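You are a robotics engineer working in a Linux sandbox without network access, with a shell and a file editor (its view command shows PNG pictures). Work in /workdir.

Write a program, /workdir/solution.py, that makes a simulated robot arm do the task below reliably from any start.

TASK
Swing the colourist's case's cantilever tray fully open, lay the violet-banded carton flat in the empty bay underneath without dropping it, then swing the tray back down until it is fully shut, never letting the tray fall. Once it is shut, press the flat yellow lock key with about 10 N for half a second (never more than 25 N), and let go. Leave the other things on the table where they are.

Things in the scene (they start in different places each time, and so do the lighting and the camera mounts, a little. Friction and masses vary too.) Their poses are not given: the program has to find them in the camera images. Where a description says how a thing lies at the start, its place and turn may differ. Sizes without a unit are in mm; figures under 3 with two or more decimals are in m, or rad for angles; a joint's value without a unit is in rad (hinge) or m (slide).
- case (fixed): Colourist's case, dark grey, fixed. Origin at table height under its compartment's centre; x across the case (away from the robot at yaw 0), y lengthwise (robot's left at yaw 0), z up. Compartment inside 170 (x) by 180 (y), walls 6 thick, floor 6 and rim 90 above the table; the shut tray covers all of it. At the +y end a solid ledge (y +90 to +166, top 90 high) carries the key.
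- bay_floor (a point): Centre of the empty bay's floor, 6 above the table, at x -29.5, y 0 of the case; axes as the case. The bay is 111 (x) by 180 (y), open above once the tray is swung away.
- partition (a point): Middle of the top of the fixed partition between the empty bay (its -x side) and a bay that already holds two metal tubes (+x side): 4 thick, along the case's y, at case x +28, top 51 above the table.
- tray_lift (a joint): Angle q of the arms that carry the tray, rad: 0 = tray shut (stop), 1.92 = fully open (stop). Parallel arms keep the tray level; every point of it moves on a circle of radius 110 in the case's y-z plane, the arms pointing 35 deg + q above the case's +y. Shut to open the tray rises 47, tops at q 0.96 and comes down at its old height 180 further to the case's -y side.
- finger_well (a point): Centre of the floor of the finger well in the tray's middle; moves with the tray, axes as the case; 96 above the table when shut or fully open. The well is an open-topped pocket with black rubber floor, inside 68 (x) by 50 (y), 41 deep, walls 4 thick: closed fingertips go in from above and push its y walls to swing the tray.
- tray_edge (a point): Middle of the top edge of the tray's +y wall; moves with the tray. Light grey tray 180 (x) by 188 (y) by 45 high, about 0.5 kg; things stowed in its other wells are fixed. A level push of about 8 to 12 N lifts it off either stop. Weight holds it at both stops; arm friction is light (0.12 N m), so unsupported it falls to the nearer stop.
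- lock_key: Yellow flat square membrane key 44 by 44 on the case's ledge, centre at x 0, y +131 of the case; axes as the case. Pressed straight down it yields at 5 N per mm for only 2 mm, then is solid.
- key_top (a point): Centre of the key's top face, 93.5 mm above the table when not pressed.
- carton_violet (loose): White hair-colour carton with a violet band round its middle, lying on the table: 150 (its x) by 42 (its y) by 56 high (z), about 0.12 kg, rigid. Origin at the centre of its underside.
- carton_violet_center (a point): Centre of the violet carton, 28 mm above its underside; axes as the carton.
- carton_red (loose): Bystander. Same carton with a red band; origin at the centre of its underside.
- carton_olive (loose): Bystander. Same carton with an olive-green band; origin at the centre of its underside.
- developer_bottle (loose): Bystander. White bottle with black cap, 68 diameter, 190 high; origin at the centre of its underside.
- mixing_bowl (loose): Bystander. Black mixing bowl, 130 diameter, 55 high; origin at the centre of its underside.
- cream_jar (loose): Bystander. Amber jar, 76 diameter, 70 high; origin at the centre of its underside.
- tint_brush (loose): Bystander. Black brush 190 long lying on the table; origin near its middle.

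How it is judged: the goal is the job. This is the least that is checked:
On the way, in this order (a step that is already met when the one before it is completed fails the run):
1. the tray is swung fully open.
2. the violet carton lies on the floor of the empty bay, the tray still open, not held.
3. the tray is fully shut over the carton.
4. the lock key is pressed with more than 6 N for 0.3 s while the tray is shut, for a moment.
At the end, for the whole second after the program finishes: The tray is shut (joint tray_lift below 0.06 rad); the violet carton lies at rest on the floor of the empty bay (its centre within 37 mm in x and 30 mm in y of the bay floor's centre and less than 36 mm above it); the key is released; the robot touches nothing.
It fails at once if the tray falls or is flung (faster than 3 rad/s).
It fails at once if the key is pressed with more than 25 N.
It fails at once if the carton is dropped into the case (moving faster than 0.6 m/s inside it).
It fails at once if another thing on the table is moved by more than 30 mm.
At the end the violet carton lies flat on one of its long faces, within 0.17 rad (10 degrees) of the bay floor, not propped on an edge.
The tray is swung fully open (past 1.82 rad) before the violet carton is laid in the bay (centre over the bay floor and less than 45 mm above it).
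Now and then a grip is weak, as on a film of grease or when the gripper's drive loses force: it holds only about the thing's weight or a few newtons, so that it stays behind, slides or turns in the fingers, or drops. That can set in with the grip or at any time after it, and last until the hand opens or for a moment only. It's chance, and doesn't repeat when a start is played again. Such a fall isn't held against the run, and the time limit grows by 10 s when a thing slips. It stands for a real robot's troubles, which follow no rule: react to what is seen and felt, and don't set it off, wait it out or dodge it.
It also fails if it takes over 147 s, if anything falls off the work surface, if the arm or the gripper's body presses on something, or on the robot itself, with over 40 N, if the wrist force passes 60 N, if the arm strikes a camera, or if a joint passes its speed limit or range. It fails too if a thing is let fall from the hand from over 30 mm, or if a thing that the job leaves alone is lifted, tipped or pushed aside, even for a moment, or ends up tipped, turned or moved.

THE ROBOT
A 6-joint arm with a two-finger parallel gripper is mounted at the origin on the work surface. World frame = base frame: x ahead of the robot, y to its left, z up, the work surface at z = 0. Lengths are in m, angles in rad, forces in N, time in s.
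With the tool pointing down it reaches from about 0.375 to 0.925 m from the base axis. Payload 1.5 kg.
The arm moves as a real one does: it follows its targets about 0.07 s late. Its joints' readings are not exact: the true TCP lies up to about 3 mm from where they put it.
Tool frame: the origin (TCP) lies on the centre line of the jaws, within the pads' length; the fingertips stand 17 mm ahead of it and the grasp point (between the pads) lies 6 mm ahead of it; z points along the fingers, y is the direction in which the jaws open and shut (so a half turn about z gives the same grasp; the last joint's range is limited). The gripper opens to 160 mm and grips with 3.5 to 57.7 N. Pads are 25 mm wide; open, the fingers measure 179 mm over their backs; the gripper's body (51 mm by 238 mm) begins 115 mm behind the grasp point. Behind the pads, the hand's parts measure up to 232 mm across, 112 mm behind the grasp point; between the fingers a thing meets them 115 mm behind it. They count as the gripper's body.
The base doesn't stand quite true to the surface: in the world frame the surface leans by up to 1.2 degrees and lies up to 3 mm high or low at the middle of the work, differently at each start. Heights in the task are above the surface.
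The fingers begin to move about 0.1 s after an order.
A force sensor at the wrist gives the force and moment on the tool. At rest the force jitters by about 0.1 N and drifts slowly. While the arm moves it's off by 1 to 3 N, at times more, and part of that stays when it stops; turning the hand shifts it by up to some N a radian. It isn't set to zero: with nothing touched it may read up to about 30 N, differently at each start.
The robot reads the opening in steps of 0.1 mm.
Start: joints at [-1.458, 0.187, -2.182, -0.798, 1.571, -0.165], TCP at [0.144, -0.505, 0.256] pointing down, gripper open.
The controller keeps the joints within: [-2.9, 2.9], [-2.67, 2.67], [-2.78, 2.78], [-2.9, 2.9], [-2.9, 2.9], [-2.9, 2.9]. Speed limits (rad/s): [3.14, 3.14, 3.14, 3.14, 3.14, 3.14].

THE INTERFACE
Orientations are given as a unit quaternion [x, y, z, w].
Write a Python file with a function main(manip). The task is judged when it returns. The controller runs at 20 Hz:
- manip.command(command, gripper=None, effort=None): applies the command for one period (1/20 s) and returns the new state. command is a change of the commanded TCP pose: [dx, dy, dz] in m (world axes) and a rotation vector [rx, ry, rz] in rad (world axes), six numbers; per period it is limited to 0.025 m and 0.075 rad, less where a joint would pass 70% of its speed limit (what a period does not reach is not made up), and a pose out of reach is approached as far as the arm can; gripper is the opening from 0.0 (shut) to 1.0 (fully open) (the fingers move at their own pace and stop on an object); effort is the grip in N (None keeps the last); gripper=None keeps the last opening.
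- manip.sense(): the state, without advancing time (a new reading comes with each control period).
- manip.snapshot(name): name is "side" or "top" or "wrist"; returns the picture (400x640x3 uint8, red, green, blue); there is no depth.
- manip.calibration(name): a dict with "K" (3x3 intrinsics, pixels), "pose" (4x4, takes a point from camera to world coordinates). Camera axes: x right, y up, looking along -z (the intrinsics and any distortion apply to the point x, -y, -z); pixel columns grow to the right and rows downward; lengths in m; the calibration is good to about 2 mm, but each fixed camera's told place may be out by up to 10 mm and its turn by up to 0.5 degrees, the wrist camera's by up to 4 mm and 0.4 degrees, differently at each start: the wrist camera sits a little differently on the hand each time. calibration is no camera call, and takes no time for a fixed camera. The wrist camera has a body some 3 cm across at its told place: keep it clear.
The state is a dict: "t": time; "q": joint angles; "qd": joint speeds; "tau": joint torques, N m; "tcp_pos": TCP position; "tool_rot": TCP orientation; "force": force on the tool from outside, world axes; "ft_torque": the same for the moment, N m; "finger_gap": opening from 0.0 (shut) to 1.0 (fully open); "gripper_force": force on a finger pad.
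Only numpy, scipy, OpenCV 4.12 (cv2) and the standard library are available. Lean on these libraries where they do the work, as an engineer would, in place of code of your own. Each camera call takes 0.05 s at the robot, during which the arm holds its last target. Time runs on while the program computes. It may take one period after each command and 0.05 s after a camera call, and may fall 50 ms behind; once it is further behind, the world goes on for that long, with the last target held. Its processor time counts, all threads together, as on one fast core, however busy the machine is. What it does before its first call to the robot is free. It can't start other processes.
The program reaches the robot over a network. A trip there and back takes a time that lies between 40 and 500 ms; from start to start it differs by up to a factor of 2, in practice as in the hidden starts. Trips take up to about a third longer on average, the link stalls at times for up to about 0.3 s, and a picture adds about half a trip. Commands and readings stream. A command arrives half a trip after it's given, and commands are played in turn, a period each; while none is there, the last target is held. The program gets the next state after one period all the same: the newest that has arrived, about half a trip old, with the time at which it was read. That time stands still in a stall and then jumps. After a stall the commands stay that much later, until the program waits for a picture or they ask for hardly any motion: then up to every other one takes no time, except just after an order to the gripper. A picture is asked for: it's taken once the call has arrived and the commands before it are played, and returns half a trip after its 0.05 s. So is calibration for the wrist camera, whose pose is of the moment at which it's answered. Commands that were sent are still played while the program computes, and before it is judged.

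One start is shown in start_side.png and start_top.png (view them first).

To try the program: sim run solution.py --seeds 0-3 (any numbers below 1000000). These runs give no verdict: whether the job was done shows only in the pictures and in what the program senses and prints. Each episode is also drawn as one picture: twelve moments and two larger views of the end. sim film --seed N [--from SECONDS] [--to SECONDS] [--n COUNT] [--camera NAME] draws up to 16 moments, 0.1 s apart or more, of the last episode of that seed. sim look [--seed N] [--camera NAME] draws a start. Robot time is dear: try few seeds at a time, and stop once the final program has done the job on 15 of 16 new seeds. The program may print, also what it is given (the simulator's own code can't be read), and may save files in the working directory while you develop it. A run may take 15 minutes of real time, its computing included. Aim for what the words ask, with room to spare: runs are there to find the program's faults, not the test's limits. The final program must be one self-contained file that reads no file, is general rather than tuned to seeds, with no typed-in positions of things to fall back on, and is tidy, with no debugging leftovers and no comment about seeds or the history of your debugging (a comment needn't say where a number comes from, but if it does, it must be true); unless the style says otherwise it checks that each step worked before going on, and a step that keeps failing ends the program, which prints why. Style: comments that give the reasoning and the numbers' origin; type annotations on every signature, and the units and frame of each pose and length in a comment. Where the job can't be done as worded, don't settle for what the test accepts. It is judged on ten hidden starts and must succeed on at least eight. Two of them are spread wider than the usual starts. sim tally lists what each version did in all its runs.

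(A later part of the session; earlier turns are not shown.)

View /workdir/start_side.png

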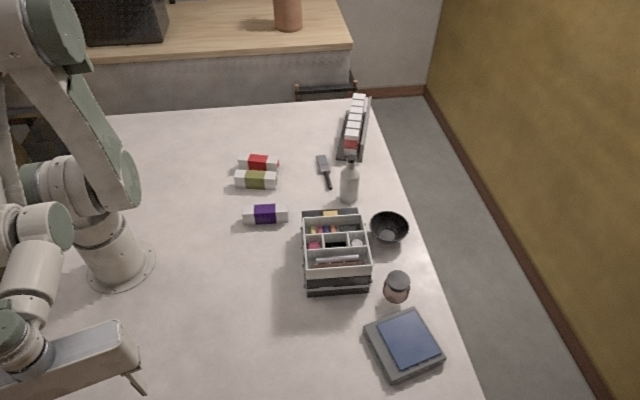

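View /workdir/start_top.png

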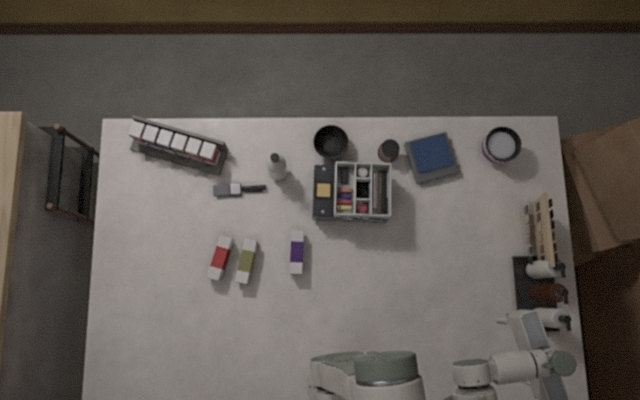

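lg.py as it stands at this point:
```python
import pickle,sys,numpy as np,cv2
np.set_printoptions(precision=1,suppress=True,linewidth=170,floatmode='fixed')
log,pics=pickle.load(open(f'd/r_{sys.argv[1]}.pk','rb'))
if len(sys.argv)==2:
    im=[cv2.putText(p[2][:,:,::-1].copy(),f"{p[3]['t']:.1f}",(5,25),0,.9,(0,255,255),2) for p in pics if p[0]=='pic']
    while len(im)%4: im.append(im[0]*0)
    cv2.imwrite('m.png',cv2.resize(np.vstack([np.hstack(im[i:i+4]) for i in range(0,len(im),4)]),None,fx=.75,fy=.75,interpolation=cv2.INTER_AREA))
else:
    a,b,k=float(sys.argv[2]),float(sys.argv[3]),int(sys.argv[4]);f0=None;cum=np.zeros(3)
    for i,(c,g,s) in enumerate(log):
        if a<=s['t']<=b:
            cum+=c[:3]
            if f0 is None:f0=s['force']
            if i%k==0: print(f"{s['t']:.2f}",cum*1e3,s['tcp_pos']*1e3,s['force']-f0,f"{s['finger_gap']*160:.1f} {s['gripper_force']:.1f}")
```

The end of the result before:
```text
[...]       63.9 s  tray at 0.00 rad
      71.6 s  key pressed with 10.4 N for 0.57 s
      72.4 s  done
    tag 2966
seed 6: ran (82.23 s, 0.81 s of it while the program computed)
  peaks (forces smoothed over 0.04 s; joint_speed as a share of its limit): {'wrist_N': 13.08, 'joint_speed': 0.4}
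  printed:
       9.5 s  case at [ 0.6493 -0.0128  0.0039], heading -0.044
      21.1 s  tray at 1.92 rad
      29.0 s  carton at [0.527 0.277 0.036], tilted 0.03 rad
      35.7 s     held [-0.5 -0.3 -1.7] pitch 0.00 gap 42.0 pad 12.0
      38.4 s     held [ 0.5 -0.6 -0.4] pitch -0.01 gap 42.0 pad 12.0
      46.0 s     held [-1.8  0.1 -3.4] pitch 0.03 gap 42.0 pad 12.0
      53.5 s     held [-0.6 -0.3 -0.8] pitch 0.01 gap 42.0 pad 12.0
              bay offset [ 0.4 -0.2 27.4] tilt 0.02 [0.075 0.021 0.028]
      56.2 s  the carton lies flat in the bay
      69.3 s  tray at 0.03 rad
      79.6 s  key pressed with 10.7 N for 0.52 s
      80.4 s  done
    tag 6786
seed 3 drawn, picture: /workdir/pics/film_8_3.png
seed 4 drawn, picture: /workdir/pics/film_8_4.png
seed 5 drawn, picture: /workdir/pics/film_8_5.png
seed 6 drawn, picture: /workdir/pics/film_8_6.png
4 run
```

```bash
cd /workdir; python3 lg.py 14606 70 88 4| cut -c1-80; echo; python3 lg.py 5848 71 89 5| cut -c1-80; python3 lg.py 2966
```

View /workdir/m.png

```text
70.62 [0.0 0.0 0.0] [581.4 -12.7 118.0] [0.0 0.0 0.0] 0.4 0.0
70.78 [ 0.0  0.0 -0.3] [581.2 -12.6 117.9] [-0.0 -0.1 -0.3] 0.4 0.0
71.04 [ 0.0  0.0 -1.2] [581.2 -12.6 117.8] [ 0.1 -0.0 -0.4] 0.4 0.0
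71.16 [ 0.0  0.0 -1.3] [581.1 -12.6 117.8] [-0.1 -0.0 -0.2] 0.4 0.0
71.45 [ 0.0  0.0 -1.3] [581.1 -12.6 117.7] [-0.1 -0.1 -0.4] 0.4 0.0
71.64 [ 0.0  0.0 -2.2] [581.0 -12.4 116.7] [ 0.0  0.1 -0.4] 0.4 0.0
71.88 [ 0.0  0.0 -2.6] [581.0 -12.4 116.5] [-0.2 -0.1 -0.3] 0.4 0.0
71.96 [ 0.0  0.0 -2.6] [581.0 -12.4 116.4] [-0.2 -0.0 -0.2] 0.4 0.0
72.27 [ 0.0  0.0 -3.3] [580.9 -12.4 115.2] [-0.2  0.2 -0.4] 0.4 0.0
72.45 [ 0.0  0.0 -4.2] [580.9 -12.4 114.9] [-0.1 -0.2 -0.1] 0.4 0.0
72.62 [ 0.0  0.0 -4.2] [581.0 -12.4 114.9] [-0.0  0.1 -0.1] 0.4 0.0
72.86 [ 0.0  0.0 -4.3] [581.2 -12.4 114.4] [-0.1  0.1 -0.1] 0.4 0.0
73.06 [ 0.0  0.0 -5.2] [581.1 -12.4 113.6] [-1.5  0.1  2.2] 0.4 1.2
73.78 [ 0.0  0.0 -5.6] [581.1 -12.4 112.7] [-3.8  0.5  6.6] 0.4 3.4
74.00 [ 0.0  0.0 -6.0] [581.1 -12.4 112.7] [-3.8  0.4  6.7] 0.4 3.4
74.18 [ 0.0  0.0 -6.0] [581.1 -12.4 112.7] [-3.8  0.4  6.7] 0.4 3.4
74.41 [ 0.0  0.0 -6.0] [581.1 -12.4 112.3] [-5.4  0.6  8.4] 0.4 4.2
74.59 [0.0 0.0 0.0] [581.1 -12.4 112.1] [-5.7  0.7  9.3] 0.4 4.7
74.80 [0.0 0.0 0.0] [581.1 -12.4 112.1] [-5.6  0.6  9.3] 0.4 4.7
75.55 [0.0 0.0 0.0] [580.7 -12.3 117.2] [-0.2  0.0 -0.4] 0.4 0.0
75.77 [ 0.0  0.0 -1.1] [580.8 -12.3 117.3] [-0.1 -0.2 -0.5] 0.4 0.0
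75.97 [ 0.0  0.0 -1.1] [580.9 -12.3 117.5] [-0.2  0.1 -0.5] 0.4 0.0
76.16 [ 0.0  0.0 -1.1] [580.9 -12.3 117.6] [ 0.1 -0.0 -0.6] 0.4 0.0
76.38 [ 0.0  0.0 -1.5] [581.0 -12.4 116.7] [ 0.0 -0.0 -0.4] 0.4 0.0
76.57 [ 0.0  0.0 -1.7] [581.1 -12.4 116.7] [-0.0  0.0 -0.3] 0.4 0.0
76.69 [ 0.0  0.0 -1.8] [581.2 -12.4 116.6] [-0.1  0.0 -0.3] 0.4 0.0
76.96 [ 0.0  0.0 -1.9] [581.3 -12.4 116.3] [-0.0  0.1 -0.4] 0.4 0.0
77.13 [ 0.0  0.0 -2.5] [581.3 -12.4 116.0] [-0.4  0.0 -0.4] 0.4 0.0
77.38 [ 0.0  0.0 -2.5] [581.1 -12.4 115.9] [-0.2  0.1 -0.5] 0.4 0.0
77.53 [ 0.0  0.0 -2.6] [581.1 -12.4 115.8] [-0.1  0.0 -0.3] 0.4 0.0
77.77 [ 0.0  0.0 -3.1] [580.9 -12.3 115.0] [-0.5 -0.0 -0.5] 0.4 0.0
77.95 [ 0.0  0.0 -3.4] [580.9 -12.3 115.0] [ 0.0  0.1 -0.4] 0.4 0.0
78.17 [ 0.0  0.0 -3.4] [581.0 -12.4 115.1] [ 0.0  0.0 -0.3] 0.4 0.0
78.34 [ 0.0  0.0 -3.5] [581.1 -12.4 114.8] [-0.2 -0.0 -0.4] 0.4 0.0
78.58 [ 0.0  0.0 -4.3] [580.9 -12.3 114.1] [-0.3  0.0 -0.3] 0.4 0.0
78.77 [ 0.0  0.0 -4.3] [580.9 -12.3 114.1] [-0.2 -0.2 -0.6] 0.4 0.0
78.93 [ 0.0  0.0 -4.3] [581.1 -12.4 114.1] [ 0.0  0.1 -0.3] 0.4 0.0
79.17 [ 0.0  0.0 -4.7] [581.2 -12.4 113.5] [-1.3  0.2  2.4] 0.4 1.3
79.92 [ 0.0  0.0 -5.4] [581.2 -12.4 113.1] [-1.7  0.2  4.2] 0.4 2.3
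80.06 [ 0.0  0.0 -6.0] [581.1 -12.4 113.1] [-1.6  0.2  4.2] 0.4 2.3
80.32 [ 0.0  0.0 -6.0] [581.2 -12.4 113.1] [-1.7  0.2  4.4] 0.4 2.4
80.42 [ 0.0  0.0 -6.0] [581.1 -12.4 113.1] [-1.8  0.1  4.8] 0.4 2.4
80.66 [ 0.0  0.0 -6.0] [581.2 -12.4 112.1] [-6.9  1.0 12.8] 0.4 6.6
80.91 [ 0.0  0.0 -6.0] [581.2 -12.4 112.1] [-6.6  0.8 12.5] 0.4 6.4
81.03 [ 0.0  0.0 -6.0] [581.2 -12.4 112.1] [-6.8  1.0 12.7] 0.4 6.4
81.31 [ 0.0  0.0 -6.0] [581.2 -12.4 112.1] [-6.6  0.9 12.7] 0.4 6.4
82.03 [ 0.0  0.0 -5.8] [581.2 -12.4 112.1] [-6.7  0.9 12.7] 0.4 6.4
82.25 [ 0.0  0.0 -5.8] [581.2 -12.4 112.1] [-6.6  1.0 12.6] 0.4 6.4
82.42 [ 0.0  0.0 -5.8] [581.2 -12.4 112.1] [-6.6  1.1 12.7] 0.4 6.4
82.60 [ 0.0  0.0 -5.8] [581.2 -12.4 112.1] [-6.6  0.9 12.5] 0.4 6.4
82.83 [ 0.0  0.0 -5.8] [581.2 -12.4 112.1] [-6.5  0.9 12.6] 0.4 6.4
83.04 [ 0.0  0.0 -5.8] [581.2 -12.4 112.1] [-6.6  1.0 12.7] 0.4 6.4
83.17 [ 0.0  0.0 -5.8] [581.2 -12.4 112.1] [-6.6  1.0 12.7] 0.4 6.4
83.95 [ 0.0  0.0 -5.6] [581.2 -12.4 112.1] [-6.7  0.8 12.6] 0.4 6.4
84.15 [ 0.0  0.0 -5.6] [581.2 -12.4 112.1] [-6.4  0.9 12.7] 0.4 6.4
84.34 [ 0.0  0.0 -5.6] [581.2 -12.4 112.1] [-6.1  0.8 11.6] 0.4 6.0
84.54 [ 0.0  0.0 -5.6] [581.2 -12.4 112.1] [-6.1  1.0 11.6] 0.4 6.0
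84.64 [ 0.0  0.0 -5.6] [581.2 -12.4 112.1] [-6.0  0.8 11.7] 0.4 6.0
84.95 [ 0.0  0.0 -5.6] [581.2 -12.4 112.1] [-6.0  0.7 11.9] 0.4 6.0
85.13 [ 0.0  0.0 -5.6] [581.2 -12.4 112.1] [-6.2  1.0 11.7] 0.4 6.0
85.83 [ 0.0  0.0 -5.4] [581.2 -12.4 112.1] [-6.1  0.9 11.5] 0.4 6.0
85.97 [ 0.0  0.0 -5.4] [581.2 -12.4 112.1] [-6.2  0.9 11.7] 0.4 6.0
86.24 [ 0.0  0.0 -5.4] [581.2 -12.4 112.1] [-5.0  0.6 10.0] 0.4 5.1
86.42 [0.0 0.0 0.0] [581.2 -12.4 112.1] [-5.1  0.7  9.9] 0.4 5.1
86.60 [0.0 0.0 0.0] [581.2 -12.4 112.1] [-5.0  0.7  9.9] 0.4 5.1
87.38 [ 0.0  0.0 10.7] [580.6 -12.3 117.1] [-0.1 -0.0 -0.4] 0.4 0.0
87.58 [ 0.0  0.0 51.8] [580.9 -12.4 117.5] [-0.2 -0.2 -0.4] 0.4 0.0
87.75 [ 0.0  0.0 92.9] [580.8 -12.4 117.6] [ 0.2 -0.0 -0.6] 0.4 0.0
87.97 [  0.0   0.0 103.6] [578.9 -12.2 132.5] [ 0.1  0.0 -2.5] 0.4 0.0

71.19 [  0.0  -0.0 -16.3] [487.4  41.5 171.1] [-0.9 -1.0  0.6] 0.4 0.0
71.44 [  0.0  -0.0 -16.9] [487.4  41.5 153.7] [-0.7 -1.1  0.3] 0.4 0.0
72.17 [  0.0  -0.0 -16.9] [486.8  41.8 114.3] [-0.9 -1.2 -0.2] 0.4 0.0
72.47 [  0.0  -0.0 -18.2] [486.5  41.9 114.3] [-0.8 -1.1  0.0] 0.4 0.0
72.70 [  0.0  -0.0 -18.2] [486.5  42.0 114.3] [-1.0 -1.1 -0.1] 0.4 0.0
72.96 [  0.0  -0.0 -18.4] [486.6  41.9 113.7] [-1.0 -1.2 -0.1] 0.4 0.0
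73.16 [  0.0  -0.0 -19.6] [486.4  42.0 112.8] [-0.7 -1.2 -0.2] 0.4 0.0
73.45 [  0.0  -0.0 -19.7] [486.3  42.0 112.7] [-0.8 -1.3 -0.3] 0.4 0.0
73.72 [  0.0  -0.0 -20.2] [486.3  42.0 111.6] [-0.8 -1.0 -0.4] 0.4 0.0
73.94 [  0.0  -0.0 -21.3] [486.3  42.0 111.2] [-0.9 -1.0 -0.3] 0.4 0.0
74.16 [  0.0  -0.0 -21.3] [486.4  42.0 111.2] [-0.8 -0.9 -0.3] 0.4 0.0
74.41 [  0.0  -0.0 -21.8] [486.4  42.0 110.4] [-0.8 -1.2 -0.2] 0.4 0.0
74.72 [  0.0  -0.0 -23.0] [486.3  42.0 109.5] [-0.7 -1.0 -0.1] 0.4 0.0
74.89 [  0.0  -0.0 -23.0] [486.3  42.0 109.5] [-0.9 -1.0 -0.1] 0.4 0.0
75.19 [  0.0  -0.0 -23.3] [486.5  42.0 109.0] [-0.8 -1.0 -0.1] 0.4 0.0
75.43 [  0.0  -0.0 -24.6] [486.2  42.0 107.8] [-0.7 -1.1 -0.2] 0.4 0.0
75.64 [  0.0  -0.0 -24.7] [486.3  42.0 107.8] [-0.9 -1.2 -0.3] 0.4 0.0
75.95 [  0.0  -0.0 -24.9] [486.5  42.0 107.3] [-0.9 -1.1 -0.1] 0.4 0.0
76.20 [  0.0  -0.0 -26.4] [486.3  42.0 106.1] [-0.8 -1.1  0.1] 0.4 0.0
76.43 [  0.0  -0.0 -26.4] [486.3  42.0 106.1] [-0.9 -1.1 -0.3] 0.4 0.0
76.69 [  0.0  -0.0 -26.5] [486.4  42.0 105.5] [-0.8 -0.8 -0.3] 0.4 0.0
76.88 [  0.0  -0.0 -27.4] [486.4  42.0 104.6] [-1.9 -0.7  2.0] 0.4 1.2
77.75 [  0.0  -0.0 -28.3] [486.4  42.0 103.7] [-4.3 -0.8  6.3] 0.4 3.3
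77.97 [  0.0  -0.0 -28.3] [486.4  42.0 103.7] [-4.2 -0.9  6.2] 0.4 3.3
78.23 [  0.0  -0.0 -28.3] [486.4  42.0 103.7] [-4.4 -1.0  6.4] 0.4 3.3
78.48 [  0.0  -0.0 -22.6] [486.4  42.0 103.1] [-6.7 -0.7 10.4] 0.4 5.3
78.63 [  0.0  -0.0 -16.9] [486.4  42.0 103.1] [-6.7 -0.6 10.4] 0.4 5.3
79.57 [  0.0  -0.0 -16.9] [486.0  42.0 113.8] [-0.9 -0.8 -0.3] 0.4 0.0
79.79 [  0.0  -0.0 -18.1] [486.2  42.0 113.9] [-0.7 -1.0 -0.2] 0.4 0.0
80.07 [  0.0  -0.0 -18.1] [486.2  42.0 113.9] [-0.8 -1.0 -0.2] 0.4 0.0
80.29 [  0.0  -0.0 -18.1] [486.2  42.0 113.8] [-0.8 -1.1 -0.1] 0.4 0.0
80.47 [  0.0  -0.0 -19.1] [486.3  42.0 112.7] [-0.6 -1.1 -0.4] 0.4 0.0
80.77 [  0.0  -0.0 -19.4] [486.4  42.0 112.6] [-0.9 -1.1 -0.5] 0.4 0.0
81.04 [  0.0  -0.0 -19.4] [486.8  41.9 112.8] [-0.9 -1.1 -0.3] 0.4 0.0
81.32 [  0.0  -0.0 -20.2] [486.4  42.0 111.6] [-1.0 -1.1 -0.3] 0.4 0.0
81.58 [  0.0  -0.0 -20.4] [486.4  42.0 111.6] [-0.9 -0.9 -0.2] 0.4 0.0
81.81 [  0.0  -0.0 -20.4] [486.5  42.0 111.6] [-1.1 -0.9 -0.2] 0.4 0.0
82.07 [  0.0  -0.0 -21.6] [486.2  42.0 110.4] [-1.0 -1.1 -0.2] 0.4 0.0
82.33 [  0.0  -0.0 -21.6] [486.2  42.0 110.4] [-1.1 -1.2 -0.3] 0.4 0.0
82.57 [  0.0  -0.0 -21.6] [486.7  42.0 110.4] [-0.9 -1.2 -0.1] 0.4 0.0
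82.77 [  0.0  -0.0 -22.7] [486.2  42.0 109.2] [-1.1 -1.1 -0.3] 0.4 0.0
83.08 [  0.0  -0.0 -22.8] [486.3  42.0 109.3] [-1.0 -1.1 -0.3] 0.4 0.0
83.30 [  0.0  -0.0 -22.8] [486.6  42.0 109.2] [-0.7 -0.9 -0.0] 0.4 0.0
83.49 [  0.0  -0.0 -23.9] [486.3  42.0 108.0] [-0.8 -1.2 -0.4] 0.4 0.0
83.80 [  0.0  -0.0 -24.0] [486.3  42.0 108.1] [-1.0 -1.0 -0.4] 0.4 0.0
83.89 [  0.0  -0.0 -24.0] [486.3  42.0 108.1] [-0.7 -1.2 -0.4] 0.4 0.0
84.31 [  0.0  -0.0 -25.0] [486.3  42.0 106.9] [-0.8 -1.0 -0.1] 0.4 0.0
84.57 [  0.0  -0.0 -25.1] [486.3  42.0 106.9] [-0.9 -1.0 -0.3] 0.4 0.0
84.78 [  0.0  -0.0 -25.1] [486.4  42.0 106.9] [-0.8 -0.9 -0.2] 0.4 0.0
85.07 [  0.0  -0.0 -25.7] [486.3  42.0 105.7] [-0.9 -1.2 -0.3] 0.4 0.0
85.32 [  0.0  -0.0 -26.3] [486.3  42.0 105.7] [-1.1 -1.0 -0.2] 0.4 0.0
85.50 [  0.0  -0.0 -26.3] [486.3  42.0 105.7] [-1.0 -1.0 -0.2] 0.4 0.0
85.79 [  0.0  -0.0 -26.6] [486.4  42.0 104.8] [-1.5 -1.1  1.0] 0.4 0.7
86.04 [  0.0  -0.0 -27.2] [486.4  42.0 104.8] [-1.8 -1.1  1.7] 0.4 0.8
86.91 [  0.0  -0.0 -28.3] [486.4  42.0 103.9] [-3.8 -0.9  5.5] 0.4 2.9
87.19 [  0.0  -0.0 -28.3] [486.4  42.0 103.9] [-3.8 -0.9  5.5] 0.4 2.8
87.41 [  0.0  -0.0 -28.3] [486.4  42.0 103.5] [-5.3 -0.9  7.6] 0.4 3.9
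87.70 [  0.0  -0.0 -19.3] [486.4  42.0 103.1] [-7.0 -0.6 10.9] 0.4 5.6
87.86 [  0.0  -0.0 -16.9] [486.4  42.0 103.1] [-6.8 -0.7 10.8] 0.4 5.6
88.71 [ 0.0 -0.0 -5.9] [486.1  42.0 113.8] [-0.7 -1.1 -0.0] 0.4 0.0
88.97 [ 0.0 -0.0 48.8] [486.2  42.0 113.9] [-0.7 -0.9 -0.3] 0.4 0.0
```

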